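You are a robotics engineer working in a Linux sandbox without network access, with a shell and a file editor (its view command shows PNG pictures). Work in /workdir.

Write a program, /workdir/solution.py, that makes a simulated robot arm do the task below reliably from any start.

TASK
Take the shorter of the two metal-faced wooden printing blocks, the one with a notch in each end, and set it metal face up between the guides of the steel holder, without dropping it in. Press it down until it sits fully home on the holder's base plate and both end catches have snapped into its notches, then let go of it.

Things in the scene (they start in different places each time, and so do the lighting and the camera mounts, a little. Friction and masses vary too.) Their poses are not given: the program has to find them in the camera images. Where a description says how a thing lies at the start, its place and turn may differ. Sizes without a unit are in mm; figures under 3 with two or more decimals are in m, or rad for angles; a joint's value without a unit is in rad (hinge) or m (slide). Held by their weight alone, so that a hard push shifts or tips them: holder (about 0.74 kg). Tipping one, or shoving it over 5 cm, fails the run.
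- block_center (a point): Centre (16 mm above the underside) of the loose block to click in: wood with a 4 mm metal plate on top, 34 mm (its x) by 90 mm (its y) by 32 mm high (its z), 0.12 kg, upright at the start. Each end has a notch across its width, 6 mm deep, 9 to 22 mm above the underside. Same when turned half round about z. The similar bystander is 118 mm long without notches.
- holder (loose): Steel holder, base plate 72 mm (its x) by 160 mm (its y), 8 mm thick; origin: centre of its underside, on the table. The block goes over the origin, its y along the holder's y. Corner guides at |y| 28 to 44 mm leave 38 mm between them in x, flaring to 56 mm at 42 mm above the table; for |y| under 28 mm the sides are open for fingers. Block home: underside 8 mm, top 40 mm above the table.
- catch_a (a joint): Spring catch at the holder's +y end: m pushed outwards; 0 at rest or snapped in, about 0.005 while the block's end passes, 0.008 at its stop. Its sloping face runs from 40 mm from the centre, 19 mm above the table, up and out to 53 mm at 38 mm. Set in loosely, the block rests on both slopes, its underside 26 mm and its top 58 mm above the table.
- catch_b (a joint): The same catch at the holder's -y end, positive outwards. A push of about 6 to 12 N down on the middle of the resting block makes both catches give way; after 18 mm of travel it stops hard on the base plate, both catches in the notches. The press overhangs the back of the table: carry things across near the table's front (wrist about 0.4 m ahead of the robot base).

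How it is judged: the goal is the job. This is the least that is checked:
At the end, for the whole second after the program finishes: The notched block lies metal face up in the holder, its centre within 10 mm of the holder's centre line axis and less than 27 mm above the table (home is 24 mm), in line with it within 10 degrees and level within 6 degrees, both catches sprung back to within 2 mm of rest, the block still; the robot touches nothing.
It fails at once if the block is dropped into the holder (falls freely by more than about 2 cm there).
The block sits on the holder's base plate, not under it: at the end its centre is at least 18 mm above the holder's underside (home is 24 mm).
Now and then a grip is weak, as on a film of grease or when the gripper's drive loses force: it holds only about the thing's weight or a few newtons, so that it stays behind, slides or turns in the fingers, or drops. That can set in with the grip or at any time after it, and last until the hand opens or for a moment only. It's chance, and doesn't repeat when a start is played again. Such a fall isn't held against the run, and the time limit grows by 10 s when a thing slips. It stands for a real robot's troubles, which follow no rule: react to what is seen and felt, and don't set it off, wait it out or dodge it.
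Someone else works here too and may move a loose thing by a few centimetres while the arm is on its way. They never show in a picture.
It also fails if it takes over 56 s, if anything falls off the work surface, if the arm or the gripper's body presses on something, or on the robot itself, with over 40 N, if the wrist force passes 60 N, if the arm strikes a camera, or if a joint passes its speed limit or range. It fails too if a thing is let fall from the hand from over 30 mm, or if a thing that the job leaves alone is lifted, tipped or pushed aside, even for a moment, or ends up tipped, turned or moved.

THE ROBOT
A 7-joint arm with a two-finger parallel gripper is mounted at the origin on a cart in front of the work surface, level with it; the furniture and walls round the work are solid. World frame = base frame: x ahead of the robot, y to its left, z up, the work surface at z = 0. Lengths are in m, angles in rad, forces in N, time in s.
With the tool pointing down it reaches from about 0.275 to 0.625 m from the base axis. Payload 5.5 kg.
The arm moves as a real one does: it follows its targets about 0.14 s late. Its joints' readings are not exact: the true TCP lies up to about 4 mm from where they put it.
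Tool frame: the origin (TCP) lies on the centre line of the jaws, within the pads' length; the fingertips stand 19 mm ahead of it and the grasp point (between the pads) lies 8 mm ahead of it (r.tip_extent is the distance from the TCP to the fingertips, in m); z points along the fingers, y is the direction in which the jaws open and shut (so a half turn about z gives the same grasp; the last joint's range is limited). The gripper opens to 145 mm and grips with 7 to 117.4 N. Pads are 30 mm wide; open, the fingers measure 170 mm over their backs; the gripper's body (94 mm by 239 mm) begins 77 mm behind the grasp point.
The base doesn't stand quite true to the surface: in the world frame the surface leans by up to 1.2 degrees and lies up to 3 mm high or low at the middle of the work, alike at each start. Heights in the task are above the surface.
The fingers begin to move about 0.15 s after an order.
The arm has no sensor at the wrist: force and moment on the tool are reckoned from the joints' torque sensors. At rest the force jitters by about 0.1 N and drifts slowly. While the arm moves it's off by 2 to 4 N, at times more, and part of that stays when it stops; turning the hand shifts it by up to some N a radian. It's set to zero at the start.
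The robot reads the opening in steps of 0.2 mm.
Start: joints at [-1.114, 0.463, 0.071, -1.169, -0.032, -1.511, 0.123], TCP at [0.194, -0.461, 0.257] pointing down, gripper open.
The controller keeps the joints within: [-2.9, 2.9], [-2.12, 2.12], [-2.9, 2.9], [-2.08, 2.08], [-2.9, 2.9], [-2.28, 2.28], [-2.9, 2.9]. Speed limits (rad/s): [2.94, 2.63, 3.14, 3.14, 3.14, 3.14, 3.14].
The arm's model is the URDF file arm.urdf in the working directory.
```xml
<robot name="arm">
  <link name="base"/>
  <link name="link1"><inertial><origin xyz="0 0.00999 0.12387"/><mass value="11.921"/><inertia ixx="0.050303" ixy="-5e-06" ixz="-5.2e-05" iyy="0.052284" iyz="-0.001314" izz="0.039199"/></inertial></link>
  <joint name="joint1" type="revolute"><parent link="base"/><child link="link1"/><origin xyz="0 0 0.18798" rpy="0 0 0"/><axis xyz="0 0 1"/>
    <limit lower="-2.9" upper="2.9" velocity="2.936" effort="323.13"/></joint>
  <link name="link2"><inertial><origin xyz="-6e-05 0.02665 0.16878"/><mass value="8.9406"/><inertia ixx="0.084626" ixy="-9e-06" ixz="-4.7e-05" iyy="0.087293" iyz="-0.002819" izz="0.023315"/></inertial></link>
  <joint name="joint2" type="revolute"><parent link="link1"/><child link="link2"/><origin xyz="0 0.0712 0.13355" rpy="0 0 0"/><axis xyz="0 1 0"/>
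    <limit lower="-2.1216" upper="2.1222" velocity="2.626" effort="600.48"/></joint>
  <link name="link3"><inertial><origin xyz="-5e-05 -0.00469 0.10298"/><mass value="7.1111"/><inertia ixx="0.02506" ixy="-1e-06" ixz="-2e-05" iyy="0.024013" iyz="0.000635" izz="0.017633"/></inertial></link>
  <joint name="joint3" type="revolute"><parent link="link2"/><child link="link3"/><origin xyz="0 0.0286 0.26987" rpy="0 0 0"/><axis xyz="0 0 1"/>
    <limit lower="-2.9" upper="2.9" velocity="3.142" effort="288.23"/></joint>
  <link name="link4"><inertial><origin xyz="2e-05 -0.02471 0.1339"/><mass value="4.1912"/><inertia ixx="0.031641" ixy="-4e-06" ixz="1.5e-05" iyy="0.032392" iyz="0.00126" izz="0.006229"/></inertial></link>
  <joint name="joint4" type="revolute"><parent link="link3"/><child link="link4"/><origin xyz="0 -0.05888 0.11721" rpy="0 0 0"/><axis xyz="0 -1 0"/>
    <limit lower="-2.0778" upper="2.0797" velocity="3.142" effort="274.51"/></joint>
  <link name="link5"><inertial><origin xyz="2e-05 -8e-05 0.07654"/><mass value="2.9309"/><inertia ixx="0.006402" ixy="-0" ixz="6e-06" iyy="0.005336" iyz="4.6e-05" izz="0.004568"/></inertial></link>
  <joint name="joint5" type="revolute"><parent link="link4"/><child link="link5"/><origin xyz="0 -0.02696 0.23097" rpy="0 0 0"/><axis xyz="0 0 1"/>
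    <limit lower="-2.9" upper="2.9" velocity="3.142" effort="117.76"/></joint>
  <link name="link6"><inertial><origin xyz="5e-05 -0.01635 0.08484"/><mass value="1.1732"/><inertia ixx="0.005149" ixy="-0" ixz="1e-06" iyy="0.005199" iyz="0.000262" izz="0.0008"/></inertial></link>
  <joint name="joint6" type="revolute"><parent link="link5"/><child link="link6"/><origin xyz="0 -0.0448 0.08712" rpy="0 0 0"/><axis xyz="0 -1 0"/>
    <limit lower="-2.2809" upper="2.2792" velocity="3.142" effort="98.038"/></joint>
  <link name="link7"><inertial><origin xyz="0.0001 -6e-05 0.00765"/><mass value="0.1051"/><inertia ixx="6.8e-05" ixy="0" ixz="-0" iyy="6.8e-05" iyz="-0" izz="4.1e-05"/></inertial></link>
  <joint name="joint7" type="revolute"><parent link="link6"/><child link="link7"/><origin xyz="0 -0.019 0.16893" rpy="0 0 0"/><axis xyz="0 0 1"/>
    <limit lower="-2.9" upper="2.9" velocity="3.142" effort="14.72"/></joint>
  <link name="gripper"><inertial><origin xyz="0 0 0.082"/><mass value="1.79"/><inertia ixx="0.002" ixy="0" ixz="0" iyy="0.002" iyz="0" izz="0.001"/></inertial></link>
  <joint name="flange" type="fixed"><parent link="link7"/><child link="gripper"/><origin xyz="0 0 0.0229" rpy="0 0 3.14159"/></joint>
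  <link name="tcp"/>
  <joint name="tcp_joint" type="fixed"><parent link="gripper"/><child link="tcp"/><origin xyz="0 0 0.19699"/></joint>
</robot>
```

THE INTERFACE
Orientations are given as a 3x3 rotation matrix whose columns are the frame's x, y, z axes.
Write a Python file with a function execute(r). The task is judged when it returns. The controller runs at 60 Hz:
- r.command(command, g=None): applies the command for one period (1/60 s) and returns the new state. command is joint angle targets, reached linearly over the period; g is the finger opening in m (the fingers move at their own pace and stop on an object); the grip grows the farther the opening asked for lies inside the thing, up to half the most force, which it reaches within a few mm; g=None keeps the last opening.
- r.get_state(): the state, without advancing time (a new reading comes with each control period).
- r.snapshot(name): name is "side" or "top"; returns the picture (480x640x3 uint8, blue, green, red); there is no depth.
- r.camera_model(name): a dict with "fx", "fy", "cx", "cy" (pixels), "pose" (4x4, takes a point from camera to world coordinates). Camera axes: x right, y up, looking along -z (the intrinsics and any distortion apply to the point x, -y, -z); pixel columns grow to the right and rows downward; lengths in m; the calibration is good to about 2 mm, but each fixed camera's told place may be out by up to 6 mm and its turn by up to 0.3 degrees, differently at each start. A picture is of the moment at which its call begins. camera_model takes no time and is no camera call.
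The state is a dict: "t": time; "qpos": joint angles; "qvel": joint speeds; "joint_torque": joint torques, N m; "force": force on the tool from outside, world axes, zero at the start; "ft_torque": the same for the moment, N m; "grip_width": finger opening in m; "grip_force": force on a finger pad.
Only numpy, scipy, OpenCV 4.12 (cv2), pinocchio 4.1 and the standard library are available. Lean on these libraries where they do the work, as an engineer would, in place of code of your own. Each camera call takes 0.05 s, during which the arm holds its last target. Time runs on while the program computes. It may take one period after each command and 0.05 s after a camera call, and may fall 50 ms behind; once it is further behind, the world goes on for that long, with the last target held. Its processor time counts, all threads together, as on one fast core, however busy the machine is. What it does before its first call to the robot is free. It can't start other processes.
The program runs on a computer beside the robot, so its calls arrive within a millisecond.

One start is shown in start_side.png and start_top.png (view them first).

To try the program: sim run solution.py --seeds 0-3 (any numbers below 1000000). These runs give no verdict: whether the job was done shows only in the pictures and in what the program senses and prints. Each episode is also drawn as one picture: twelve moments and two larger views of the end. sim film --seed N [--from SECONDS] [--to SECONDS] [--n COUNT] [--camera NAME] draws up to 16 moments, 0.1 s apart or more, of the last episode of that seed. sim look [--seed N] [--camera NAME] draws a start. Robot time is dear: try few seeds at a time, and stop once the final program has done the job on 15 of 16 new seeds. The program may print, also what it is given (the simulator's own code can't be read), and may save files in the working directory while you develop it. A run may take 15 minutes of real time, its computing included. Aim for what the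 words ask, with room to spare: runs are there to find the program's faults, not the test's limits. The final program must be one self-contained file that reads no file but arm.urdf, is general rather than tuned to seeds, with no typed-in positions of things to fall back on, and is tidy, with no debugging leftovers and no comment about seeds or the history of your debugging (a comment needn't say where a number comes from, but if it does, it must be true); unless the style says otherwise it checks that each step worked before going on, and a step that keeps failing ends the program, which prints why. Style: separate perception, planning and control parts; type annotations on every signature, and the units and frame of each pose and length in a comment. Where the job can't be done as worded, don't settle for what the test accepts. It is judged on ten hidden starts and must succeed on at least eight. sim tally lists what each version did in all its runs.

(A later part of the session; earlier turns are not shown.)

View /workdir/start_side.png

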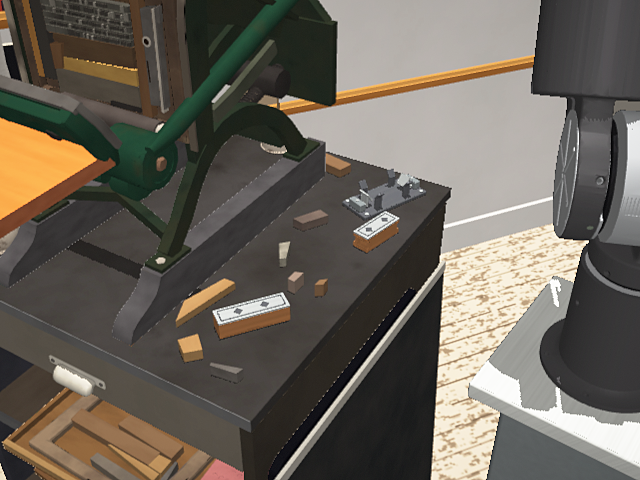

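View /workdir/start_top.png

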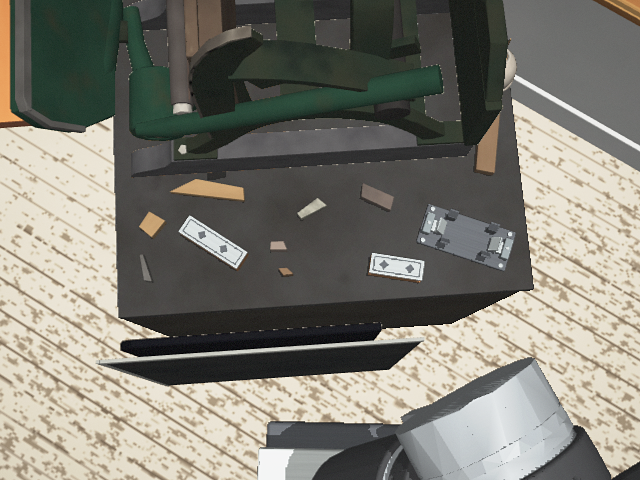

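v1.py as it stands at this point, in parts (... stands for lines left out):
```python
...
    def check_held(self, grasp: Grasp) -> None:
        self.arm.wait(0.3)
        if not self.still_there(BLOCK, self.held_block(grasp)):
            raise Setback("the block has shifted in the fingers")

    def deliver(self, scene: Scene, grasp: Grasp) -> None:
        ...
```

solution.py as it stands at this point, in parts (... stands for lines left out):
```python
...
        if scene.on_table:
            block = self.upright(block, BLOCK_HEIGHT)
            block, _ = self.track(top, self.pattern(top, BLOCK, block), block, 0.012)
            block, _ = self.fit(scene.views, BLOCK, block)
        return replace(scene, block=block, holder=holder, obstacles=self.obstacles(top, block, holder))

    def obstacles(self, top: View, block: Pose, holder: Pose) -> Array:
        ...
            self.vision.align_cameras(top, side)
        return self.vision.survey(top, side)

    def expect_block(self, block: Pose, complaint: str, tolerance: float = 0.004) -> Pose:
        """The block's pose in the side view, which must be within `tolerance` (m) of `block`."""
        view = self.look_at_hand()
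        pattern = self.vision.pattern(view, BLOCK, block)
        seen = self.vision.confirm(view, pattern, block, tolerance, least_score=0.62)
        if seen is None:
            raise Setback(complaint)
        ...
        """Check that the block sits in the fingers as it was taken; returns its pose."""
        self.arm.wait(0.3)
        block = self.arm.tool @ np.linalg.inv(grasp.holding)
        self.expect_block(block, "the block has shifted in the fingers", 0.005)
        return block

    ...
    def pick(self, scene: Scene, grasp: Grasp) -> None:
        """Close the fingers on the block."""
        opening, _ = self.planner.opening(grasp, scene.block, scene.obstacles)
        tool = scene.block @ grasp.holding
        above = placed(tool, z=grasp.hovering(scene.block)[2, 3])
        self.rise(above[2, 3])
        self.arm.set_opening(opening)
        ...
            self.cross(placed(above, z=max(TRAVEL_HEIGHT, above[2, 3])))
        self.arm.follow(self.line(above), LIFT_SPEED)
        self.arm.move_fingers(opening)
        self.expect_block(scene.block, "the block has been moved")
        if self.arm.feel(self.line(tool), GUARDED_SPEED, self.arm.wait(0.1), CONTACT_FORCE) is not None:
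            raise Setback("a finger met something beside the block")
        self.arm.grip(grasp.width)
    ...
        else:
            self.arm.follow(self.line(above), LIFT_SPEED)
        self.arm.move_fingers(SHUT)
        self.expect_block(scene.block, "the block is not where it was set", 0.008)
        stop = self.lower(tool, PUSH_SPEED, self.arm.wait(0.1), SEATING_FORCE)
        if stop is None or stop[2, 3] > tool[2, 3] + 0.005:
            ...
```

```bash
cd /workdir; python3 - <<'E'
s=open('solution.py').read()
def rep(a,b):
    global s
    assert a in s,a
    s=s.replace(a,b)
rep('''            block, _ = self.fit(scene.views, BLOCK, block)
''','''        block, _ = self.fit(scene.views, BLOCK, block, PLANAR if scene.on_table else FREE)
''')
rep('''complaint: str, tolerance: float = 0.004) -> Pose:''','''complaint: str, tolerance: float = 0.005,
                     least_score: float = 0.55) -> Pose:''')
rep("tolerance, least_score=0.62)","tolerance, least_score)")
rep('"the block has shifted in the fingers", 0.005)','"the block has shifted in the fingers")')
rep('"the block is not where it was set", 0.008)','"the block is not where it was set", 0.008, least_score=0.45)')
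rep('''        self.expect_block(scene.block, "the block has been moved")
        if self.arm.feel(self.line(tool),''','''        tool = self.expect_block(scene.block, "the block has been moved") @ grasp.holding
        if np.linalg.norm(tool[:2, 3] - above[:2, 3]) > 0.0015:
            self.arm.follow(self.line(placed(tool, z=above[2, 3])), LIFT_SPEED)
        if self.arm.feel(self.line(tool),''')
rep('''        tool = scene.block @ grasp.holding
        above = placed(tool, z=''','''        above = placed(scene.block @ grasp.holding, z=''')
open('solution.py','w').write(s)
E
sed -n '140,640p' solution.py
```

```bash
cd /workdir; sed -n '640,1260p' solution.py | head -c 29500
```

```text
    box((-0.036, 0.036), (-0.080, 0.080), (0, 0.008)),
    *(box((0.019 * i, 0.031 * i), (0.028 * j, 0.044 * j), (0, 0.042))
      for i, j in product((-1, 1), repeat=2)),
    *(box((-0.017, 0.017), (0.040 * j, 0.078 * j), (0, 0.038)) for j in (-1, 1))]

# The fixed furniture, measured in the camera pictures and by feeling for the press.
TABLE_TOP = box((0.400, 0.622), (-0.322, 0.362), (-1, 1))        # m, furniture frame
FURNITURE = pose(turn=(0, 0, 0.09))                              # furniture frame in the world
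PRESS_SOLIDS = [                                                 # m, furniture frame
    box((0.638, 1), (-0.245, 0.36), (0, 0.095)),                 # rail
    box((0.646, 1), (-0.225, 0.40), (0, 1)),                     # frame
    box((0.634, 1), (-0.130, -0.020), (0.22, 1)),                # knob
    box((0.607, 1), (-0.228, -0.186), (0.18, 1)),                # back plate
    box((0.600, 1), (-0.140, 0.40), (0.31, 1)),                  # lever
    box((0.614, 1), (0.100, 0.40), (0.21, 1)),                   # roller and its arm
    box((0.605, 1), (0.265, 0.40), (0.21, 1)),                   # hub of the lever
    box((0.595, 1), (0.310, 0.80), (0.30, 1))]                   # feed board

TIP = 0.019                  # m, tool z of the fingertips
GRASP_POINT = 0.008          # m, tool z of the point between the pads
PAD_WIDTH = 0.030            # m, along tool x
PAD_LENGTH = 0.031           # m, along tool z, ending at the fingertips
FINGER_THICKNESS = 0.0125    # m, along tool y
SHUT = 0.002                 # m, opening used for touching and pressing
HAND_SOLIDS = [              # m, tool frame: the gripper's housing, and the bracket on it
    box((-0.036, 0.036), (-0.120, 0.120), (-0.200, -0.078)),
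    box((-0.060, -0.030), (-0.020, 0.020), (-0.125, -0.062))]
WRIST_TUBES = [              # m, frame of joint 6: its housing, and the link down to the hand
    tube_points((0, -0.035, 0), (0, 0.137, 0), 0.053),
    tube_points((0, -0.019, 0), (0, -0.019, 0.19), 0.042)]


def finger_solids(opening: float) -> list[Box]:
    """Both fingers (m, tool frame) at an opening (m): a slim tip under a wider shank."""
    inner, half = opening / 2, PAD_WIDTH / 2
    return [box((-half, half), (side * inner, side * (inner + thickness)), z)
            for side in (-1, 1)
            for thickness, z in ((FINGER_THICKNESS, (-0.008, TIP)), (0.021, (-0.080, -0.008)))]


# ---------------------------------------------------------------------------- perception

@dataclass(frozen=True)
class Camera:
    focal: Array     # pixels
    centre: Array    # pixels
    frame: Pose      # camera in the world: x right, y up, looking along -z

    def project(self, points: Array) -> Array:
        """Pixels (column, row) of world points (m)."""
        local = (points - self.frame[:3, 3]) @ self.frame[:3, :3]
        return self.centre + self.focal * local[..., :2] * (-1, 1) / local[..., 2:]

    def rays(self, pixels: Array, frame: Pose) -> tuple[Array, Array]:
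        """The camera's place (m) and the pixels' lines of sight, per m of depth, in `frame`."""
        local = relative(frame, self.frame)
        flat = (pixels - self.centre) / self.focal * (1, -1)
        return local[:3, 3], flat @ local[:3, :2].T - local[:3, 2]

    def lift(self, pixels: Array, plane: Pose, height: float) -> Array:
        """Points (m, frame `plane`) at z = `height` (m) that the pixels look at."""
        origin, rays = self.rays(pixels, plane)
        return origin + rays * (height - origin[2]) / rays[..., 2:]


def texture_of(image: Array) -> Array:
    """Fine detail of a picture, in two channels: brightness and warmth of colour.

    In the logarithm a shadow leaves contrast as it is; the clipping keeps any single edge
    from dominating.
    """
    blue, red = np.log(image[..., 0] + 8), np.log(image[..., 2] + 8)
    channels = np.dstack([blue, red - blue])
    detail = cv2.GaussianBlur(channels, (0, 0), 0.6) - cv2.GaussianBlur(channels, (0, 0), 2.0)
    return np.clip(detail, -0.25, 0.25)


def sample(image: Array, pixels: Array) -> Array:
    """Values of each channel of an image at pixels (column, row)."""
    return np.stack([ndimage.map_coordinates(channel, [pixels[..., 1], pixels[..., 0]], float, order=1)
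                     for channel in np.moveaxis(np.atleast_3d(image), -1, 0)], -1)


class View:
    """One picture, with the things that stood in the way when it was taken."""

    def __init__(self, name: str, image: Array, blockers: Sequence[tuple[Pose, list[Box]]]) -> None:
        self.name = name
        self.image = image.astype(np.float32)
        self.texture = texture_of(self.image)
        self.blockers = blockers


@dataclass(frozen=True)
class Thing:
    """Shape and colouring of a thing, in its own frame."""
    name: str
    solids: list[Box]
    paint: Callable[[Array], Array]     # colour (blue, green, red) at points (m) on the surface
    known: Callable[[Array], Array]     # at which points (m) that colour can be relied on
    marks: Array                        # m, spots on it that propose poses
    polarity: int                       # +1 if the marks are bright, -1 if dark


@dataclass(frozen=True)
class Pattern:
    """How a thing should look in one view."""
    points: Array    # m, the thing's frame
    texture: Array   # what View.texture shows at those points
    share: float     # how much of the thing is not hidden


TABLE_COLOUR, WOOD, METAL, ENGRAVING, STEEL = np.array(
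    [(70, 70, 72), (45, 85, 150), (225, 225, 225), (110, 110, 110), (115, 110, 108)], np.float32)


def printing_block(name: str, solids: list[Box]) -> Thing:
    """Wood under a bright plate that has a dark frame line and two dark diamonds."""
    def paint(points: Array) -> Array:
        x, y, depth = np.moveaxis(abs(points), -1, 0)
        inset = np.minimum(solids[0][1, 0] - x, solids[0][1, 1] - 0.0005 - y)
        engraved = (abs(inset - 0.0045) < 0.0006) | (x + abs(y - 0.022) < 0.007)
        return np.select([depth[..., None] > limit for limit in (0.004, 0.0001)] + [engraved[..., None]],
                         [WOOD, 0.7 * METAL, ENGRAVING], METAL)

    def known(points: Array) -> Array:
        return np.ones(points.shape[:-1], bool)

    return Thing(name, solids, paint, known, np.array([[0, -0.022, 0], [0, 0.022, 0]]), -1)


def steel_holder() -> Thing:
    """Known by the corners of its base plate, each with a bright screw head."""
    marks = np.array([(x, y, 0.009) for x in (-0.029, 0.029) for y in (-0.070, 0.070)])

    def from_screw(points: Array) -> Array:
        return np.linalg.norm(abs(points) - marks[-1], axis=-1)

    def paint(points: Array) -> Array:
        return np.select([from_screw(points)[..., None] < 0.004, points[..., 2:] < 0.0079],
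                         [METAL, 0.6 * STEEL], STEEL)

    def known(points: Array) -> Array:
        return from_screw(points) < 0.010

    return Thing("holder", HOLDER_SOLIDS, paint, known, marks, +1)


BLOCK = printing_block("notched block", BLOCK_SOLIDS)
BYSTANDER = printing_block("long block", BYSTANDER_SOLIDS)
HOLDER = steel_holder()
GOOD_MATCH = 0.5             # correlation from which a pattern counts as seen
PLANAR, FREE = (0, 1, 5), (0, 1, 2, 3, 4, 5)     # shifts along, then turns about, x, y, z


class Calibration:
    """Where the cameras and the table stand in the world, fitted to all clues so far."""

    # Expected size of the corrections: shift (m) and turn (rad) of each camera, then the
    # table's height (m) and lean (rad).
    SPREAD = np.array(2 * (3 * [0.004] + 3 * [0.003]) + [0.003, 0.012, 0.012])
    MIDDLE = np.array([0.48, 0.05, 0.0])     # m, world: the table leans about this point

    def __init__(self, told: dict[str, Camera]) -> None:
        self.told = told
        self.clues: list[Callable[[], Array]] = []    # each gives misfits in standard errors
        self.correction = np.zeros(len(self.SPREAD))
        self.misfit(self.correction)

    def misfit(self, correction: Array) -> Array:
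        """Adopt a correction (in units of SPREAD) and return the misfit of every clue."""
        values = correction * self.SPREAD
        self.cameras = {name: replace(camera, frame=camera.frame @ pose(v[:3], v[3:]))
                        for (name, camera), v in zip(self.told.items(), values[:12].reshape(2, 6))}
        self.table = (pose(self.MIDDLE + (0, 0, values[12]), (*values[13:], 0))
                      @ pose(-self.MIDDLE))                        # table frame in the world
        return np.concatenate([correction, *(clue() for clue in self.clues)])

    def add(self, clue: Callable[[], Array]) -> None:
        self.clues.append(clue)
        self.correction = optimize.least_squares(self.misfit, self.correction, method="lm",
                                                 ftol=1e-4).x
        self.misfit(self.correction)

    def add_landmarks(self, top: Array, side: Array, height: float) -> None:
        """Both cameras see, at these pixels, the same points at `height` (m, table z)."""
        def clue() -> Array:
            apart = (self.cameras["top"].lift(top, self.table, height)
                     - self.cameras["side"].lift(side, self.table, height))
            return apart[:, :2].ravel() / 0.001
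        self.add(clue)

    def add_known_point(self, point: Array, pixel: Array) -> None:
        """The side camera sees `point` (m, world) at `pixel`."""
        def clue() -> Array:
            return (self.cameras["side"].project(point) - pixel) / 0.3
        self.add(clue)

    def add_touch(self, point: Array, height: float) -> None:
        """`point` (m, world) is at `height` (m, table z)."""
        def clue() -> Array:
            return (apply(np.linalg.inv(self.table), point)[2:] - height) / 0.0003
        self.add(clue)


@dataclass(frozen=True)
class Scene:
    views: tuple[View, View]     # top, side
    block: Pose
    holder: Pose
    on_table: bool               # the block stands upright on the work surface
    obstacles: Array             # m, world: points that fill all the other things on the table

    @property
    def home(self) -> Pose:
        """The block's pose when it is home."""
        return self.holder @ pose((0, 0, HOME_TOP))

    def in_holder(self) -> bool:
        """The block lies between the guides, on or between the catches."""
        block = relative(self.holder, self.block)
        return bool(abs(block[0, 3]) < 0.008 and abs(block[1, 3]) < 0.012 and skew_of(block) < 0.17
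                    and block[2, 3] < RESTING_TOP + 0.005 and tilt_of(block) < 0.35)

    def is_home(self) -> bool:
        """The block lies flat on the base plate, midway between the catches."""
        block = relative(self.holder, self.block)
        end_height = block[2, 3] + abs(block[2, 1]) * BLOCK_SIZE[1] / 2
        return bool(self.in_holder() and end_height < HOME_TOP + 0.003 and abs(block[1, 3]) < 0.003)


class Vision:
    """Finds the things by correlating their patterns with the pictures."""

    def __init__(self, calibration: Calibration) -> None:
        self.calibration = calibration

    def pixels(self, view: View, frame: Pose, points: Array) -> Array:
        """Pixels of points (m) given in `frame`."""
        return self.calibration.cameras[view.name].project(apply(frame, points))

    def upright(self, frame: Pose, height: float) -> Pose:
        """`frame` made level with the table, its origin at `height` (m, table z)."""
        local = relative(self.calibration.table, frame)
        return self.calibration.table @ pose((*local[:2, 3], height), (0, 0, yaw_of(local)))

    def pattern(self, view: View, thing: Thing, frame: Pose, copy: View | None = None) -> Pattern:
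        """The thing at `frame` as `view` should show it: drawn, or copied from an earlier view."""
        camera, fine = self.calibration.cameras[view.name], 3
        corners = self.pixels(view, frame, np.concatenate([box_points(s) for s in thing.solids]))
        first, last = np.floor(corners.min(axis=0)) - 7, np.ceil(corners.max(axis=0)) + 8
        pixels = np.dstack(np.meshgrid(*(np.arange(a * fine - 1, b * fine - 1) / fine
                                         for a, b in zip(first, last))))
        origin, rays = camera.rays(pixels, frame)
        depth = ray_depth(origin, rays, thing.solids)
        hit = np.isfinite(depth)
        colour = np.tile(TABLE_COLOUR, (*hit.shape, 1))
        colour[hit] = thing.paint(origin + rays[hit] * depth[hit, None])
        drawn = cv2.resize(colour, None, fx=1 / fine, fy=1 / fine, interpolation=cv2.INTER_AREA)

        pixels, rays, depth, hit = (a[1::fine, 1::fine] for a in (pixels, rays, depth, hit))
        outside, nearest = ndimage.distance_transform_edt(~hit, return_indices=True)
        points = origin + rays * depth[tuple(nearest)][..., None]
        hidden = np.zeros_like(hit)
        for place, solids in view.blockers:
            hidden |= ray_depth(*camera.rays(pixels, place), solids) < depth
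        wanted = (outside < 2.5) & (copy is not None or thing.known(points))
        keep = wanted & ~ndimage.binary_dilation(hidden, iterations=2)
        texture = texture_of(drawn) if copy is None else sample(copy.texture, pixels)
        return Pattern(points[keep], texture[keep], keep.sum() / max(wanted.sum(), 1))

    def scores(self, view: View, pattern: Pattern, frames: Sequence[Pose], stride: int = 1) -> Array:
        """Correlation of the picture with every `stride`th point of the pattern, at each pose."""
        pixels = np.array([self.pixels(view, frame, pattern.points[::stride]) for frame in frames])
        seen = sample(view.texture, pixels).reshape(len(frames), -1)
        expected = pattern.texture[::stride].ravel()
        return seen @ expected / (np.linalg.norm(seen, axis=1) * np.linalg.norm(expected) + 0.01)

    def best(self, view: View, pattern: Pattern, frames: Sequence[Pose]) -> Pose:
        """The pose at which the pattern matches best."""
        return frames[self.scores(view, pattern, frames, 3).argmax()]

    def refine(self, looks: Sequence[tuple[View, Pattern]], frame: Pose,
               axes: Sequence[int] = PLANAR) -> tuple[Pose, float]:
        """Best pose near `frame`, moved only in its own `axes`, and its worst correlation."""
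        def moved(values: Array) -> Pose:
            twist = np.zeros(6)
            twist[list(axes)] = values
            return frame @ pose(0.001 * twist[:3], 0.03 * twist[3:])

        def unit(values: Array) -> Array:
            return values.ravel() / (np.linalg.norm(values) + 1e-6)

        def misfit(values: Array) -> Array:
            guess = moved(values)
            return np.concatenate([0.01 * values] + [
                unit(sample(view.texture, self.pixels(view, guess, pattern.points)))
                - unit(pattern.texture) for view, pattern in looks])

        best = moved(optimize.least_squares(misfit, np.zeros(len(axes)), ftol=1e-4, max_nfev=15).x)
        return best, min(self.scores(view, pattern, [best])[0] for view, pattern in looks)

    def fit(self, views: Sequence[View], thing: Thing, frame: Pose,
            axes: Sequence[int] = PLANAR) -> tuple[Pose, float]:
        """Refine a thing's pose in one or both views."""
        return self.refine([(view, self.pattern(view, thing, frame)) for view in views], frame, axes)

    def track(self, view: View, pattern: Pattern, frame: Pose, reach: float) -> tuple[Pose, float]:
        """Best pose within `reach` (m) of `frame` in its own plane, and its correlation."""
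        steps = np.arange(-reach, reach + 1e-6, 0.002)
        guesses = [frame @ pose((x, y, 0)) for x, y in product(steps, steps)]
        return self.refine([(view, pattern)], self.best(view, pattern, guesses))

    def confirm(self, view: View, pattern: Pattern, frame: Pose, tolerance: float,
                least_score: float) -> Pose | None:
        """The pose at which the pattern is seen, if that is within `tolerance` (m) of `frame`.

        A pattern that is almost all hidden is taken to be at `frame`.
        """
        if pattern.share < 0.15:
            return frame
        seen, score = self.track(view, pattern, frame, 0.010)
        near = distance(frame, seen) < tolerance and turn_between(frame, seen) < 0.08
        return seen if near and score > least_score else None

    def proposals(self, view: View, thing: Thing, height: float) -> Iterator[Pose]:
        """Level poses at `height` (m, table z) that put two marks on spots in the picture."""
        table = self.calibration.table
        smooth = cv2.GaussianBlur(-thing.polarity * np.log(view.image[..., 0] + 8), (0, 0), 1.8)
        xx, yy, xy = (cv2.Sobel(smooth, -1, *order) / 4 for order in ((2, 0), (0, 2), (1, 1)))
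        spots = (xx + yy - np.hypot(xx - yy, 2 * xy)) / 2            # the lesser curvature
        rows, columns = np.nonzero((spots == cv2.dilate(spots, np.ones((5, 5)))) & (spots > 0.01))
        found = self.calibration.cameras[view.name].lift(np.c_[columns, rows], table,
                                                         height + thing.marks[0, 2])
        inside = np.flatnonzero(over_table(found, 0.015))
        found = found[inside[np.argsort(-spots[rows, columns][inside])[:150]], :2]
        apart = cdist(found, found)
        a = thing.marks[0, :2]
        for b in thing.marks[1:, :2]:
            for i, j in np.argwhere(abs(apart - np.linalg.norm(b - a)) < 0.005):
                yaw = np.arctan2(*(found[j] - found[i])[::-1]) - np.arctan2(*(b - a)[::-1])
                yield (table @ pose((*(found[i] + found[j]) / 2, height), (0, 0, yaw))
                       @ pose((*-(a + b) / 2, 0)))

    def find(self, view: View, thing: Thing, height: float) -> Pose:
        """Level pose at `height` (m, table z) of a thing anywhere on the table."""
        guesses = list(self.proposals(view, thing, height))
        below_camera = self.upright(self.calibration.cameras[view.name].frame, height)
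        from_above = self.pattern(view, thing, below_camera)
        scores = self.scores(view, from_above, guesses, 3) if guesses else np.empty(0)
        for index in np.argsort(-scores)[:8]:
            frame, score = self.fit([view], thing, guesses[index])
            rival = self.fit([view], BYSTANDER, frame)[1] if thing is BLOCK else 0.0
            if score > max(GOOD_MATCH, rival):
                return frame
        raise Setback(f"the {thing.name} is not to be seen face up")

    def align_cameras(self, top: View, side: View) -> None:
        """Make the cameras agree on the block and the holder, both standing on the table."""
        for thing, height in ((BLOCK, BLOCK_HEIGHT), (HOLDER, 0.0)):
            from_top = self.find(top, thing, height)
            reach = 0.010 if self.calibration.clues else 0.026
            from_side, score = self.track(side, self.pattern(side, thing, from_top), from_top, reach)
            if score > GOOD_MATCH:
                self.calibration.add_landmarks(self.pixels(top, from_top, thing.marks),
                                               self.pixels(side, from_side, thing.marks),
                                               height + thing.marks[0, 2])

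    def survey(self, top: View, side: View) -> Scene:
        """Find the holder, and the block at whatever height and slant it lies."""
        table, camera = self.calibration.table, self.calibration.cameras["top"]
        holder = self.find(top, HOLDER, 0.0)
        flat = self.find(top, BLOCK, BLOCK_HEIGHT)
        pixel = camera.project(flat[:3, 3])
        guesses = [placed(flat, *apply(table, camera.lift(pixel, table, z))) @ pose(turn=(pitch, 0, 0))
                   for z in np.arange(0.028, 0.082, 0.002) for pitch in np.arange(-5, 6) * 0.08]
        guess = self.best(side, self.pattern(side, BLOCK, flat), guesses)
        block, score = self.fit((top, side), BLOCK, guess, FREE)
        if score < 0.8 * GOOD_MATCH:
            raise Setback("the cameras do not agree on where the block is")
        local = relative(table, block)
        on_table = bool(abs(local[2, 3] - BLOCK_HEIGHT) < 0.004 and tilt_of(local) < 0.1)
        return self.updated(Scene((top, side), block, holder, on_table, np.empty((0, 3))))

    def updated(self, scene: Scene) -> Scene:
        """The scene fitted to its pictures again, with the calibration as it is now."""
        top = scene.views[0]
        holder, block = self.upright(scene.holder, 0.0), scene.block
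        holder, _ = self.track(top, self.pattern(top, HOLDER, holder), holder, 0.012)
        if scene.on_table:
            block = self.upright(block, BLOCK_HEIGHT)
            block, _ = self.track(top, self.pattern(top, BLOCK, block), block, 0.012)
        block, _ = self.fit(scene.views, BLOCK, block, PLANAR if scene.on_table else FREE)
        return replace(scene, block=block, holder=holder, obstacles=self.obstacles(top, block, holder))

    def obstacles(self, top: View, block: Pose, holder: Pose) -> Array:
        """Points (m, world) that fill all things on the table except the notched block."""
        table = self.calibration.table
        pixels = np.dstack(np.indices(top.image.shape[:2])[::-1])
        spots = self.calibration.cameras["top"].lift(pixels, table, 0.025)
        mask = over_table(spots, 0.0).astype(np.uint8)
        for frame, solids in ((block, BLOCK_SOLIDS), (holder, HOLDER_SOLIDS)):
            corners = self.pixels(top, frame, np.concatenate([box_points(s) for s in solids]))
            hull = cv2.convexHull(np.round(corners).astype(np.int32))
            cv2.polylines(cv2.fillConvexPoly(mask, hull, 0), [hull], True, 0, 3)
        region = mask > 0
        colour = np.log(cv2.GaussianBlur(top.image, (0, 0), 0.6) + 8)
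        grey, warmth = colour.mean(axis=2), colour[..., 2] - colour[..., 0]
        brighter = cv2.morphologyEx(grey, cv2.MORPH_TOPHAT, np.ones((27, 27)))
        lit = region & (abs(grey - np.percentile(grey[region], 70)) < 0.12)
        warmer = warmth - np.median(warmth[lit])
        # Lit table between two shadows is also brighter than what is round it.
        bare = lit & (abs(warmer) < 0.05)
        things = (((brighter > 0.2) & ~bare) | (warmer > 0.14)) & region
        labels, _ = ndimage.label(ndimage.binary_opening(things, np.ones((2, 2))))
        tops = spots[(labels > 0) & (np.bincount(labels.ravel())[labels] > 12)]
        loose = np.concatenate([tops * (1, 1, 0) + (0, 0, z) for z in (0.012, 0.022, 0.032)])
        steel = np.concatenate([box_points(solid, 0.005) for solid in HOLDER_SOLIDS])
        return np.concatenate([apply(table, loose), apply(holder, steel)])

    def sight_pad(self, view: View, tool: Pose, opening: float) -> None:
        """Calibrate on the red pad that faces the side camera; `opening` in m."""
        camera = self.calibration.cameras[view.name]
        side = -np.sign(relative(tool, camera.frame)[1, 3])
        centre = np.array([0, side * opening / 2, TIP - PAD_LENGTH / 2])     # m, tool frame
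        step = 0.0002
        x, z = np.meshgrid(*2 * [np.arange(-225, 226) * step])
        grid = centre + np.stack([x, 0 * x, z], -1)
        blue, green, red = cv2.split(view.image)
        redness = np.maximum(red - green - 1.5 * np.maximum(green - blue, 0), 0)
        patch = sample(redness, self.pixels(view, tool, grid))[..., 0].astype(np.float32)
        pad = ((abs(x) < PAD_WIDTH / 2) & (abs(z) < PAD_LENGTH / 2)).astype(np.float32)
        border = 125
        match = cv2.matchTemplate(patch, pad[border:-border, border:-border], cv2.TM_CCOEFF_NORMED)
        _, score, _, (column, row) = cv2.minMaxLoc(match)
        if score < 0.75:
            raise Setback("the side camera does not see the finger pad")
        seen = centre + step * np.array([column - border, 0, row - border])
        self.calibration.add_known_point(apply(tool, centre), self.pixels(view, tool, seen))


def over_table(points: Array, margin: float) -> Array:
    """Which points (m, world) lie over the free part of the table, grown by `margin` (m)."""
    local = apply(np.linalg.inv(FURNITURE), points)
    return np.all((local > TABLE_TOP[0] - margin) & (local < TABLE_TOP[1] + margin), axis=-1)


# ------------------------------------------------------------------------------ planning

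DOWN = pose(turn=(np.pi, 0, 0))      # a tool that points down, its x along the parent's x
LANES = (0.455, 0.475, 0.435, 0.495)     # m, furniture x along which the hand may cross the table
TRAVEL_HEIGHT = 0.082                # m, world z of the TCP with an empty hand
LOOKOUT = (0.38, -0.34, 0.12)        # m, world: a TCP position that leaves both views open
CARRY_TOP = 0.088                    # m, world z of the metal face while the block is carried
HOVER = 0.018                        # m, from the fingertips down to the metal face
OVERTRAVEL = 0.007                   # m, how far past its expected place a stop is felt for
PRESS_MARGIN = 0.005                 # m, least distance between the robot and the press
GRASP_MARGIN = 0.008                 # m, the same at the two ends of a carry
ELBOW_FOLD = 2.0                     # rad, the most that plans ask of joint 4
REGRASP_SPACE = [                    # m, block frame: the block, with fingers at its sides
    box((-0.035, 0.035), (-0.022, 0.022), (-0.032, 0)),
    box((-0.021, 0.021), (-0.050, 0.050), (-0.032, 0))]


def into_lane(tool: Pose, lane: float) -> Pose:
    """`tool` drawn back to furniture x = `lane` (m), or moved a little way out towards it."""
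    local = relative(FURNITURE, tool)
    return FURNITURE @ placed(local, x=min(lane, local[0, 3] + 0.03))


def carried(block: Pose) -> Pose:
    """The block's pose straight above `block` at carrying height."""
    return placed(block, z=max(CARRY_TOP, block[2, 3] + 0.025))


def either_way(block: Pose) -> list[Pose]:
    """The block's pose, and the same turned half round."""
    return [block, block @ pose(turn=(0, 0, np.pi))]


def nearby(frame: Pose, points: Array) -> Array:
    """Those world points (m) that lie within reach of the fingers, expressed in `frame`."""
    return apply(np.linalg.inv(frame), points[np.linalg.norm(points - frame[:3, 3], axis=1) < 0.11])


class Kinematics:
    """The arm's model. Joint 3 stays where it is, which makes the solutions unique."""

    def __init__(self) -> None:
        self.model = pin.buildModelFromUrdf("arm.urdf")
        self.data = self.model.createData()
        self.tcp = self.model.getFrameId("tcp")
        self.limits = self.model.upperPositionLimit - 0.03
        self.moving = [0, 1, 3, 4, 5, 6]
        self.hand = np.concatenate([box_points(solid, 0.02) for solid in HAND_SOLIDS])

    def tool(self, q: Array) -> Pose:
        pin.framesForwardKinematics(self.model, self.data, q)
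        return self.data.oMf[self.tcp].homogeneous

    def solve(self, goal: Pose, seed: Array, bow: bool = False) -> Array | None:
```

```text
    def solve(self, goal: Pose, seed: Array, bow: bool = False) -> Array | None:
        """Joint angles near `seed` that put the tool at `goal`, if within the limits.

        With `bow`, a goal too near the base for the elbow is moved straight outwards.
        """
        q = seed.copy()
        for _ in range(40):
            now = self.tool(q)
            error = np.r_[goal[:3, 3] - now[:3, 3], pin.log3(goal[:3, :3] @ now[:3, :3].T)]
            if abs(error).max() < 1e-5:
                excess = abs(q[3]) - ELBOW_FOLD
                if not bow or excess < 0.005:
                    return q if np.all(abs(q) < self.limits) else None
                goal = pose(0.3 * excess * np.array([np.cos(q[0]), np.sin(q[0]), 0])) @ goal
                continue
            jacobian = pin.computeFrameJacobian(self.model, self.data, q, self.tcp,
                                                pin.LOCAL_WORLD_ALIGNED)
            step = np.linalg.solve(jacobian[:, self.moving], error)
            q[self.moving] += step / max(1.0, abs(step).max() / 0.5)
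        return None

    def press_gap(self, q: Array) -> float:
        """Distance (m) from the hand and the wrist to the press."""
        hand = apply(self.tool(q), self.hand)
        wrist = self.data.oMi[6].homogeneous
        points = np.concatenate([hand, *(apply(wrist, tube) for tube in WRIST_TUBES)])
        points = apply(FURNITURE.T, points)
        return gap(points[points[:, 0] > 0.53], PRESS_SOLIDS)


@dataclass(frozen=True)
class Grasp:
    by_ends: bool    # the jaws close along the block, not across it
    lean: float      # rad, about the jaws' axis
    yaw: float       # rad, tool x about the block's z

    @property
    def width(self) -> float:
        """Size (m) of the block between the jaws."""
        return BLOCK_SIZE[1] if self.by_ends else BLOCK_SIZE[0]

    @property
    def turn(self) -> Pose:
        """The tool's orientation in the block frame."""
        return pose(turn=(0, 0, self.yaw)) @ DOWN @ pose(turn=(0, self.lean, 0))

    @property
    def holding(self) -> Pose:
        """Tool in the block frame. An end grip is shallow, to stay above the catches."""
        depth = 0.001 if self.by_ends else 0.007
        return pose((0, 0, -depth)) @ self.turn @ pose((0, 0, -GRASP_POINT))

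    @property
    def tip(self) -> Array:
        """Middle (m, tool frame) of the fingertips' lowest edge, or of their flat."""
        return np.array([-np.sign(self.lean) * PAD_WIDTH / 2, 0, TIP])

    @property
    def touching(self) -> Pose:
        """Tool in the block frame, its shut fingertips on the middle of the metal face."""
        return self.turn @ pose(-self.tip)

    def hovering(self, block: Pose) -> Pose:
        """The tool's pose just above that touch on a block at this pose."""
        return raised(block @ self.touching, HOVER)


GRASPS = [Grasp(by_ends, lean, yaw + (not by_ends) * np.pi / 2)
          for by_ends, leans in ((False, (0, 0.14, 0.28, 0.38, 0.48, 0.56)), (True, (0, 0.12, 0.24)))
          for lean in sorted({*leans, *(-value for value in leans)}) for yaw in (0, np.pi)]


class Planner:
    """Chooses grasps and paths that keep clear of the press and of the things on the table."""

    def __init__(self, kinematics: Kinematics, start: Array) -> None:
        self.kinematics = kinematics
        # Joint angles (rad) over the middle of the work, from which single poses are solved.
        self.middle = np.array([0.1, 0.6, start[2], -1.5, 0.0, -1.05, 0.0])

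    def path(self, start: Array, goals: Sequence[Pose], margin: float = PRESS_MARGIN,
             bow: bool = False) -> Array | None:
        """Joint angles along lines through the tool poses, at least `margin` (m) from the press."""
        path = [start]
        for goal in goals:
            begin = self.kinematics.tool(path[-1])
            shift, turn = goal[:3, 3] - begin[:3, 3], pin.log3(goal[:3, :3] @ begin[:3, :3].T)
            count = int(max(np.linalg.norm(shift) / 0.015, np.linalg.norm(turn) / 0.12)) + 1
            for share in np.arange(1, count + 1) / count:
                between = placed(pose(turn=share * turn) @ begin, *(begin[:3, 3] + share * shift))
                q = self.kinematics.solve(between, path[-1], bow)
                if q is None or self.kinematics.press_gap(q) < margin:
                    return None
                path.append(q)
        return np.array(path)

    def crossing(self, start: Array, goal: Pose) -> Array | None:
        """A path to `goal` that travels and turns the hand near the table's front."""
        begin = self.kinematics.tool(start)
        height = max(min(begin[2, 3], TRAVEL_HEIGHT), goal[2, 3])
        roomy = min(0.025, self.kinematics.press_gap(start), self.room([goal])) - 0.003
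        for margin, lane in product((max(roomy, PRESS_MARGIN), PRESS_MARGIN), LANES):
            first, last = into_lane(begin, lane), into_lane(placed(goal, z=height), lane)
            end = self.kinematics.solve(last, self.middle, bow=True)
            if end is None:
                continue
            # Of the two ways round, take the one that joints 1 and 7 allow.
            needed = (end[0] - start[0]) - (end[6] - start[6])
            turn = yaw_of(last @ np.linalg.inv(first))
            turn += 2 * np.pi * np.round((needed - turn) / (2 * np.pi))
            half = placed(pose(turn=(0, 0, turn / 2)) @ first, *(first + last)[:3, 3] / 2)
            middle = [half] if abs(turn) > 2.8 else []
            goals = [first, *middle, last, placed(goal, z=height), goal]
            path = self.path(start, goals, margin, bow=True)
            if path is not None:
                return path
        return None

    def room(self, goals: Sequence[Pose]) -> float:
        """Least distance (m) to the press at these tool poses; 0 if one is out of reach."""
        q, least = self.middle, 1.0
        for goal in goals:
            q = self.kinematics.solve(goal, q)
            if q is None or abs(q[3]) > ELBOW_FOLD:
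                return 0.0
            least = min(least, self.kinematics.press_gap(q))
        return least

    def lookout(self, start: Array) -> Pose:
        """The tool pose, pointing down, from which to survey; joint 7 turns little on the way."""
        q = self.kinematics.solve(pose(LOOKOUT, (0, 0, -1)) @ DOWN, self.middle)
        q[6] = np.clip(start[6], -1.2, 1.2)
        return self.kinematics.tool(q)

    def stand_off(self, start: Array) -> Pose:
        """The tool moved to the left, until the top camera sees what was under it."""
        tool = self.kinematics.tool(start)
        wrist_aside = max(0.39 * tool[1, 2], 0.0)        # m, by which a lean puts the wrist to -y
        unwind = max(start[6] - 1.8, 0.0)                # rad, keeps joint 7 off its limit
        turned = placed(pose(turn=(0, 0, unwind)) @ tool, *tool[:3, 3] + (0, 0.22 + wrist_aside, 0))
        return into_lane(turned, LANES[0])

    def opening(self, grasp: Grasp, block: Pose, obstacles: Array) -> tuple[float, float]:
        """The opening (m) that leaves the fingers most room, and that room (m)."""
        points = nearby(block @ grasp.holding, obstacles)
        options = [(min(play, gap(points, finger_solids(grasp.width + 2 * play))), play)
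                   for play in np.arange(0.003, 0.0101, 0.001)]
        room, play = max(options)
        return grasp.width + 2 * play, room

    def room_for(self, grasp: Grasp, block: Pose) -> float:
        """Distance (m) to the press while a block at this pose is lifted or lowered."""
        tool = block @ grasp.holding
        return self.room([carried(block) @ grasp.holding, tool, raised(tool, -OVERTRAVEL)])

    def delivery(self, start: Array, grasp: Grasp, place: Pose) -> tuple[Pose, Array] | None:
        """Which way round to put the held block at `place`, and the path to above it."""
        tool = self.kinematics.tool(start)
        options = []
        for block in either_way(place):
            room = self.room_for(grasp, block)
            turn = turn_between(tool, block @ grasp.holding)
            if room > PRESS_MARGIN:
                options.append((min(room, 0.02) - 0.002 * turn, len(options), block))
        for _, _, block in sorted(options, reverse=True):
            path = self.crossing(start, carried(block) @ grasp.holding)
            if path is not None:
                return block, path
        return None

    def choose_grasp(self, start: Array, block: Pose, place: Pose, obstacles: Array) -> Grasp | None:
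        """The grasp with most room for fingers, hand and wrist, both at `block` and at `place`."""
        options = []
        for grasp in GRASPS:
            press_room = min(self.room_for(grasp, block),
                             max(self.room_for(grasp, way) for way in either_way(place)))
            if press_room < GRASP_MARGIN:
                continue
            _, finger_room = self.opening(grasp, block, obstacles)
            turn = abs(self.kinematics.solve(block @ grasp.holding, self.middle)[6] - start[6])
            merit = (min(press_room / 0.022, 1) + 2 * min(finger_room / 0.007, 1)
                     - 0.6 * abs(grasp.lean) - 0.35 * grasp.by_ends - 0.03 * turn)
            if finger_room > 0.0015:
                options.append((merit, len(options), grasp))
        for _, _, grasp in sorted(options, reverse=True):
            approach = self.crossing(start, carried(block) @ grasp.holding)
            if (approach is not None and self.delivery(approach[-1], grasp, place)
                    and self.crossing(start, grasp.hovering(block)) is not None):
                return grasp
        return None

    def next_move(self, start: Array, scene: Scene, table: Pose) -> tuple[Grasp, Pose | None]:
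        """A grasp that serves the holder; failing that, a grasp and a place to regrasp at."""
        grasp = self.choose_grasp(start, scene.block, scene.home, scene.obstacles)
        if grasp is not None:
            return grasp, None
        spots = [table @ FURNITURE @ pose((x, y, BLOCK_HEIGHT))
                 for x in np.arange(0.43, 0.505, 0.012) for y in np.arange(-0.14, 0.30, 0.012)]
        free = [spot for spot in spots if gap(nearby(spot, scene.obstacles), REGRASP_SPACE) > 0.004]
        free.sort(key=partial(distance, scene.block))
        for spot in free[::max(len(free) // 8, 1)]:
            if self.choose_grasp(self.middle, spot, scene.home, scene.obstacles) is not None:
                grasp = self.choose_grasp(start, scene.block, spot, scene.obstacles)
                if grasp is not None and self.opening(grasp, spot, scene.obstacles)[1] > 0.004:
                    return grasp, spot
        raise Setback("no grasp leaves room for the hand at both the block and the holder")

    def choose_push(self, start: Array, home: Pose) -> Grasp:
        """How to hold the shut hand for pressing on the block; `home` is its home pose."""
        options = []
        for grasp in GRASPS:
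            tool = home @ grasp.touching
            if grasp.by_ends:    # a leaning hand then touches along the block's centre line
                room = self.room([raised(tool, RESTING_TOP - HOME_TOP + HOVER), tool])
                turn = turn_between(tool, self.kinematics.tool(start))
                options.append((min(room, 0.025) - 0.01 * abs(grasp.lean) - 0.01 * turn,
                                len(options), grasp))
        return max(options)[2]


def pad_station(camera: Camera, y: float, yaw: float) -> Pose:
    """Tool pose at world `y` (m), turned least from `yaw` (rad), that shows the camera a pad."""
    point = into_lane(pose((0.5, min(y, 0.28), TRAVEL_HEIGHT)), LANES[0])[:3, 3]
    towards = camera.frame[:3, 3] - point
    slant = np.arctan2(towards[1], towards[0]) + np.pi / 4
    slant += np.round((yaw - slant) / (np.pi / 2)) * np.pi / 2
    return pose(point, (0, 0, slant)) @ DOWN


# ------------------------------------------------------------------------------- control

RATE = 60                    # control periods a second
JOINT_SPEED = 1.6            # rad/s
TRAVEL_SPEED, CARRY_SPEED, LIFT_SPEED = 0.45, 0.25, 0.10             # m/s
GUARDED_SPEED, PUSH_SPEED, CREEP_SPEED = 0.017, 0.010, 0.005         # m/s
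CONTACT_FORCE = 7.0          # N, above the force reading's error in slow motion
SEATING_FORCE = 22.0         # N, well above what the catches take


class Arm:
    """Runs joint paths and the gripper, and watches the force."""

    def __init__(self, robot: Any, kinematics: Kinematics) -> None:
        self.robot = robot
        self.kinematics = kinematics
        self.state = robot.get_state()
        self.target = np.array(self.state["qpos"])
        self.held_width = 0.0        # m, between the jaws while they hold the block

    @property
    def holding(self) -> bool:
        return self.held_width > 0

    @property
    def tool(self) -> Pose:
        """The tool's measured pose."""
        return self.kinematics.tool(np.array(self.state["qpos"]))

    @property
    def opening(self) -> float:
        """The measured opening (m)."""
        return float(self.state["grip_width"])

    def step(self, target: Array, opening: float | None = None) -> None:
        self.target = target
        self.state = self.robot.command(target, opening)

    def wait(self, duration: float) -> Array:
        """Hold still for `duration` (s); returns the force (N, world) at the end."""
        forces = []
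        for _ in range(round(duration * RATE)):
            self.step(self.target)
            forces.append(self.state["force"])
        return np.mean(forces[-4:], axis=0)

    def set_opening(self, opening: float) -> None:
        """Order an opening (m); the fingers move while the arm goes on."""
        self.step(self.target, opening)

    def move_fingers(self, opening: float) -> None:
        """Order an opening (m) and wait until the fingers have stopped."""
        self.set_opening(opening)
        self.wait(0.25)
        for _ in range(20):
            before = self.opening
            self.wait(0.1)
            if abs(self.opening - before) < 0.0003:
                break

    def grip(self, width: float) -> None:
        """Close on a thing that is `width` (m) across."""
        self.move_fingers(width - 0.012)
        if abs(self.opening - width) > 0.003:
            self.move_fingers(max(self.opening, width) + 0.008)
            raise Setback("the fingers did not close on the block")
        self.held_width = width

    def release(self) -> None:
        self.move_fingers(self.held_width + 0.010)
        self.held_width = 0.0

    def timed(self, path: Array, speed: float, ramp: float) -> Array:
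        """One target a period along `path` at `speed` (m/s), with ramps of `ramp` (s)."""
        points = np.array([self.kinematics.tool(q)[:3, 3] for q in path])
        # The ramps round off corners, the more the faster; so go slowly near the press.
        gaps = ndimage.minimum_filter1d([self.kinematics.press_gap(q) for q in path], 3)[1:]
        pace = np.clip(gaps / 0.04, 0.25, 1.0)
        durations = np.maximum(
            np.linalg.norm(np.diff(points, axis=0), axis=1) / np.minimum(speed, pace * TRAVEL_SPEED),
            abs(np.diff(path, axis=0)).max(axis=1) / (pace * JOINT_SPEED))
        times = np.r_[0, np.cumsum(durations + 1e-6)]
        ticks = np.arange(-ramp / 2, times[-1] + ramp / 2 + 1 / RATE, 1 / RATE)
        targets = np.array([np.interp(ticks, times, joint) for joint in path.T]).T
        window = np.hanning(2 * int(ramp * RATE / 2) + 1)
        return ndimage.convolve1d(targets, window / window.sum(), axis=0, mode="nearest")

    def follow(self, path: Array, speed: float, ramp: float = 0.45) -> None:
        """Run a path at `speed` (m/s) with ramps of `ramp` (s); brake if a held block is lost."""
        targets = self.timed(path, speed, ramp)
        for index, target in enumerate(targets):
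            self.step(target)
            if self.holding and self.opening < self.held_width - 0.005:
                self.held_width = 0.0
                ahead = index + np.cumsum(np.linspace(1, 0, 20))
                for row in np.array([np.interp(ahead, range(len(targets)), j) for j in targets.T]).T:
                    self.step(row)
                raise Setback("the block slipped out of the fingers")

    def feel(self, path: Array, speed: float, rest: Array, limit: float) -> Pose | None:
        """Run a path at `speed` (m/s) until the force differs from `rest` by `limit` (N).

        Returns the tool's pose at that moment, or None if the path ended without it.
        """
        targets = self.timed(path, speed, 0.1)
        for target in [*targets, *[targets[-1]] * 6]:
            self.step(target)
            if np.linalg.norm(self.state["force"] - rest) > limit:
                contact = self.tool
                self.step(np.array(self.state["qpos"]))      # give up the lead of the target
                return contact
        return None


# ------------------------------------------------------------------------------- the job

class Job:
    """Looks at the scene, does the step that it calls for, and looks again."""

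    ROUNDS = 8       # steps in all
    REPEATS = 3      # times that the same thing may go wrong

    def __init__(self, robot: Any, kinematics: Kinematics) -> None:
        self.robot = robot
        self.kinematics = kinematics
        self.arm = Arm(robot, kinematics)
        self.planner = Planner(kinematics, self.arm.target)
        models = {name: robot.camera_model(name) for name in ("top", "side")}
        self.calibration = Calibration({
            name: Camera(np.array([m["fx"], m["fy"]]), np.array([m["cx"], m["cy"]]),
                         np.array(m["pose"])) for name, m in models.items()})
        self.vision = Vision(self.calibration)
        self.pads_sighted = False
        self.height_felt = False

    def run(self) -> None:
        scene, setbacks = None, Counter()
        for _ in range(self.ROUNDS):
            try:
                if scene is None:
                    scene = self.survey()
                    if scene.is_home():
                        print("The block is home in the holder.")
                        return
                scene = self.push_home(scene) if scene.in_holder() else self.move_block(scene)
            except Setback as setback:
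                scene = None
                print(f"Setback at {self.arm.state['t']:.1f} s: {setback}.")
                setbacks[str(setback)] += 1
                if setbacks[str(setback)] == self.REPEATS:
                    print(f"Giving up, since {self.REPEATS} times {setback}.")
                    return
        print(f"Giving up: after {self.ROUNDS} rounds the block is not seen to be home.")

    # Moving

    def line(self, goal: Pose) -> Array:
        """The straight path to a tool pose."""
        path = self.planner.path(self.arm.target, [goal])
        if path is None:
            raise Setback("the hand has no room for a straight move")
        return path

    def cross(self, goal: Pose, speed: float = TRAVEL_SPEED) -> None:
        """Go to a tool pose by way of the table's front."""
        path = self.planner.crossing(self.arm.target, goal)
        if path is None:
            raise Setback("the hand has no free way across the table")
        self.arm.follow(path, speed)

    def rise(self, height: float = TRAVEL_HEIGHT) -> None:
        """Go straight up until the TCP is at least at `height` (m, world z)."""
        tool = self.kinematics.tool(self.arm.target)
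        if tool[2, 3] < height - 0.001:
            self.arm.follow(self.line(placed(tool, z=height)), LIFT_SPEED, ramp=0.15)

    def lower(self, goal: Pose, speed: float, rest: Array, limit: float) -> Pose | None:
        """Feel down to a stop expected at the tool pose `goal`; returns where it came.

        The arm is stiff, so the stretch in which the stop may come is taken at a creep.
        """
        stop = self.arm.feel(self.line(raised(goal, 0.006)), speed, rest, limit)
        if stop is None:
            stop = self.arm.feel(self.line(raised(goal, -OVERTRAVEL)), CREEP_SPEED, rest, limit)
        return stop

    # Looking

    def look(self, name: str) -> View:
        """A picture of things that the arm is not in front of."""
        return View(name, self.robot.snapshot(name), [])

    def look_at_hand(self, held: Pose | None = None) -> View:
        """The side view, with the hand in the way, and a carried block at the pose `held`."""
        blockers = [(self.arm.tool, HAND_SOLIDS + finger_solids(self.arm.opening))]
        if held is not None:
            blockers.append((held, BLOCK_SOLIDS))
        return View("side", self.robot.snapshot("side"), blockers)

    def survey(self) -> Scene:
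        """Take the arm out of both views and find everything afresh."""
        if self.arm.tool[1, 3] > LOOKOUT[1] + 0.01:
            self.rise()
            self.cross(self.planner.lookout(self.arm.target))
            self.arm.wait(0.15)
        top, side = self.look("top"), self.look("side")
        if not self.calibration.clues:
            self.vision.align_cameras(top, side)
        return self.vision.survey(top, side)

    def expect_block(self, block: Pose, complaint: str, tolerance: float = 0.005,
                     least_score: float = 0.55) -> Pose:
        """The block's pose in the side view, which must be within `tolerance` (m) of `block`."""
        view = self.look_at_hand()
        pattern = self.vision.pattern(view, BLOCK, block)
        seen = self.vision.confirm(view, pattern, block, tolerance, least_score)
        if seen is None:
            raise Setback(complaint)
        return seen

    def expect_held(self, grasp: Grasp) -> Pose:
        """Check that the block sits in the fingers as it was taken; returns its pose."""
        self.arm.wait(0.3)
        block = self.arm.tool @ np.linalg.inv(grasp.holding)
        self.expect_block(block, "the block has shifted in the fingers")
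        return block

    # Calibrating

    def sight_pads(self, scene: Scene) -> None:
        """Tie the cameras to the arm, once near the holder and once near the block."""
        self.arm.set_opening(0.06)
        for thing in (scene.holder, scene.block):
            self.cross(pad_station(self.calibration.cameras["side"], thing[1, 3],
                                   yaw_of(self.arm.tool)))
            self.arm.wait(0.3)
            self.vision.sight_pad(self.look("side"), self.arm.tool, self.arm.opening)
        self.pads_sighted = True

    def feel_height(self, block: Pose, grasp: Grasp) -> None:
        """Touch the metal face with shut fingers, which fixes the table's height."""
        self.arm.set_opening(SHUT)
        self.cross(grasp.hovering(block))
        rest = self.arm.wait(0.3)
        self.expect_block(block, "the block has been moved")
        contact = self.lower(block @ grasp.touching, GUARDED_SPEED, rest, CONTACT_FORCE)
        if contact is None:
            raise Setback("the fingertips did not meet the block")
        self.rise(contact[2, 3] + HOVER)
        self.arm.wait(0.15)
        self.calibration.add_touch(apply(contact, grasp.tip), BLOCK_HEIGHT)
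        self.height_felt = True

    # Handling the block

    def move_block(self, scene: Scene) -> Scene | None:
        """Take the block to the holder, or to a place from which it can be taken there.

        Returns the scene that is expected then, or None if it is time to look again.
        """
        if not self.pads_sighted:
            self.sight_pads(scene)
            scene = self.vision.updated(scene)
        grasp, spot = self.planner.next_move(self.arm.target, scene, self.calibration.table)
        if not self.height_felt:
            self.feel_height(scene.block, grasp)
            scene = self.vision.updated(scene)
            # Lifting off can drag the block a little.
            scene = replace(scene, block=self.expect_block(scene.block, "the block has been moved", 0.008))
        self.pick(scene, grasp)
        try:
            self.rise((carried(scene.block) @ grasp.holding)[2, 3])
            self.expect_held(grasp)
            if spot is not None:
                spot = self.carry(self.vision.upright(spot, BLOCK_HEIGHT), grasp)
                self.set_down(spot, grasp, 0.008)
                return replace(scene, block=spot)
            return self.insert(self.carry_to_holder(scene, grasp), grasp)
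        except Setback:
            if self.arm.holding:
                self.put_back(scene.block, grasp)
            raise

    def pick(self, scene: Scene, grasp: Grasp) -> None:
        """Close the fingers on the block."""
        opening, _ = self.planner.opening(grasp, scene.block, scene.obstacles)
        above = placed(scene.block @ grasp.holding, z=grasp.hovering(scene.block)[2, 3])
        self.rise(above[2, 3])
        self.arm.set_opening(opening)
        if distance(above, self.arm.tool) > 0.04 or turn_between(above, self.arm.tool) > 0.1:
            self.cross(placed(above, z=max(TRAVEL_HEIGHT, above[2, 3])))
        self.arm.follow(self.line(above), LIFT_SPEED)
        self.arm.move_fingers(opening)
        tool = self.expect_block(scene.block, "the block has been moved") @ grasp.holding
        if np.linalg.norm(tool[:2, 3] - above[:2, 3]) > 0.0015:
            self.arm.follow(self.line(placed(tool, z=above[2, 3])), LIFT_SPEED)
        if self.arm.feel(self.line(tool), GUARDED_SPEED, self.arm.wait(0.1), CONTACT_FORCE) is not None:
            raise Setback("a finger met something beside the block")
        self.arm.grip(grasp.width)

    def carry(self, place: Pose, grasp: Grasp) -> Pose:
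        """Bring the block above the pose `place`; returns that pose, maybe turned half round."""
        plan = self.planner.delivery(self.arm.target, grasp, place)
        if plan is None:
            raise Setback("this grasp has no room where the block is to go")
        place, path = plan
        self.arm.follow(path, CARRY_SPEED)
        return place

    def carry_to_holder(self, scene: Scene, grasp: Grasp) -> Scene:
        """Bring the block above the holder, wherever that now is; the scene's block is home."""
        seen_at = scene.holder
        for _ in range(3):
            home = self.carry(scene.home, grasp)
            view = self.look_at_hand(self.expect_held(grasp))
            pattern = self.vision.pattern(view, HOLDER, seen_at, copy=scene.views[1])
            if self.vision.confirm(view, pattern, scene.holder, 0.003, least_score=0.4) is not None:
                return replace(scene, block=home)
            self.cross(self.planner.stand_off(self.arm.target), CARRY_SPEED)
            self.arm.wait(0.2)
            holder = self.vision.find(self.look("top"), HOLDER, 0.0)
            if distance(holder, scene.holder) < 0.002:
                return replace(scene, block=self.carry(scene.home, grasp))
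            holder = min(either_way(holder), key=partial(turn_between, scene.holder))
            scene = replace(scene, holder=holder)
        raise Setback("the holder keeps moving")

    def set_down(self, place: Pose, grasp: Grasp, doubt: float) -> None:
        """Lower the block to `place`, which it may reach up to `doubt` (m) early, and let go."""
        tool = place @ grasp.holding
        rest = self.arm.wait(0.25)
        if self.arm.feel(self.line(raised(tool, doubt)), 1.5 * GUARDED_SPEED, rest, CONTACT_FORCE) is None:
            self.arm.feel(self.line(raised(tool, -0.001)), PUSH_SPEED, rest, CONTACT_FORCE)
        self.arm.release()

    def put_back(self, place: Pose, grasp: Grasp) -> None:
        """Return a block that may hang low or aslant in the fingers to where it was taken."""
        above = carried(place) @ grasp.holding
        self.rise(above[2, 3])
        if distance(above, self.arm.tool) > 0.01:
            self.cross(above, CARRY_SPEED)
        self.set_down(place, grasp, 0.022)

    def insert(self, scene: Scene, grasp: Grasp) -> Scene | None:
        """Lower the block towards `scene.block`, its home pose, and let go.

        Held by its sides it is pressed home; held by its ends it is left on the catches.
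        """
        resting = raised(scene.block, RESTING_TOP - HOME_TOP)
        tool = resting @ grasp.holding
        rest = self.arm.wait(0.1)
        contact = self.arm.feel(self.line(raised(tool, -0.002)), GUARDED_SPEED, rest, CONTACT_FORCE)
        if contact is not None and contact[2, 3] > tool[2, 3] + 0.012:
            raise Setback("the block met the top of the holder")
        if not grasp.by_ends:
            self.lower(scene.block @ grasp.holding, PUSH_SPEED, rest, SEATING_FORCE)
        self.arm.release()
        return replace(scene, block=resting, on_table=False) if grasp.by_ends else None

    def push_home(self, scene: Scene) -> None:
        """Press on the middle of the loosely set block with shut fingertips."""
        grasp = self.planner.choose_push(self.arm.target, scene.home)
        tool = scene.home @ grasp.touching
        above = raised(tool, RESTING_TOP - HOME_TOP + HOVER)
        self.rise(above[2, 3])
        self.arm.set_opening(SHUT)
        if distance(above, self.arm.tool) > 0.04 or turn_between(above, self.arm.tool) > 0.3:
            self.cross(above)
        else:
            self.arm.follow(self.line(above), LIFT_SPEED)
        self.arm.move_fingers(SHUT)
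        self.expect_block(scene.block, "the block is not where it was set", 0.008, least_score=
```

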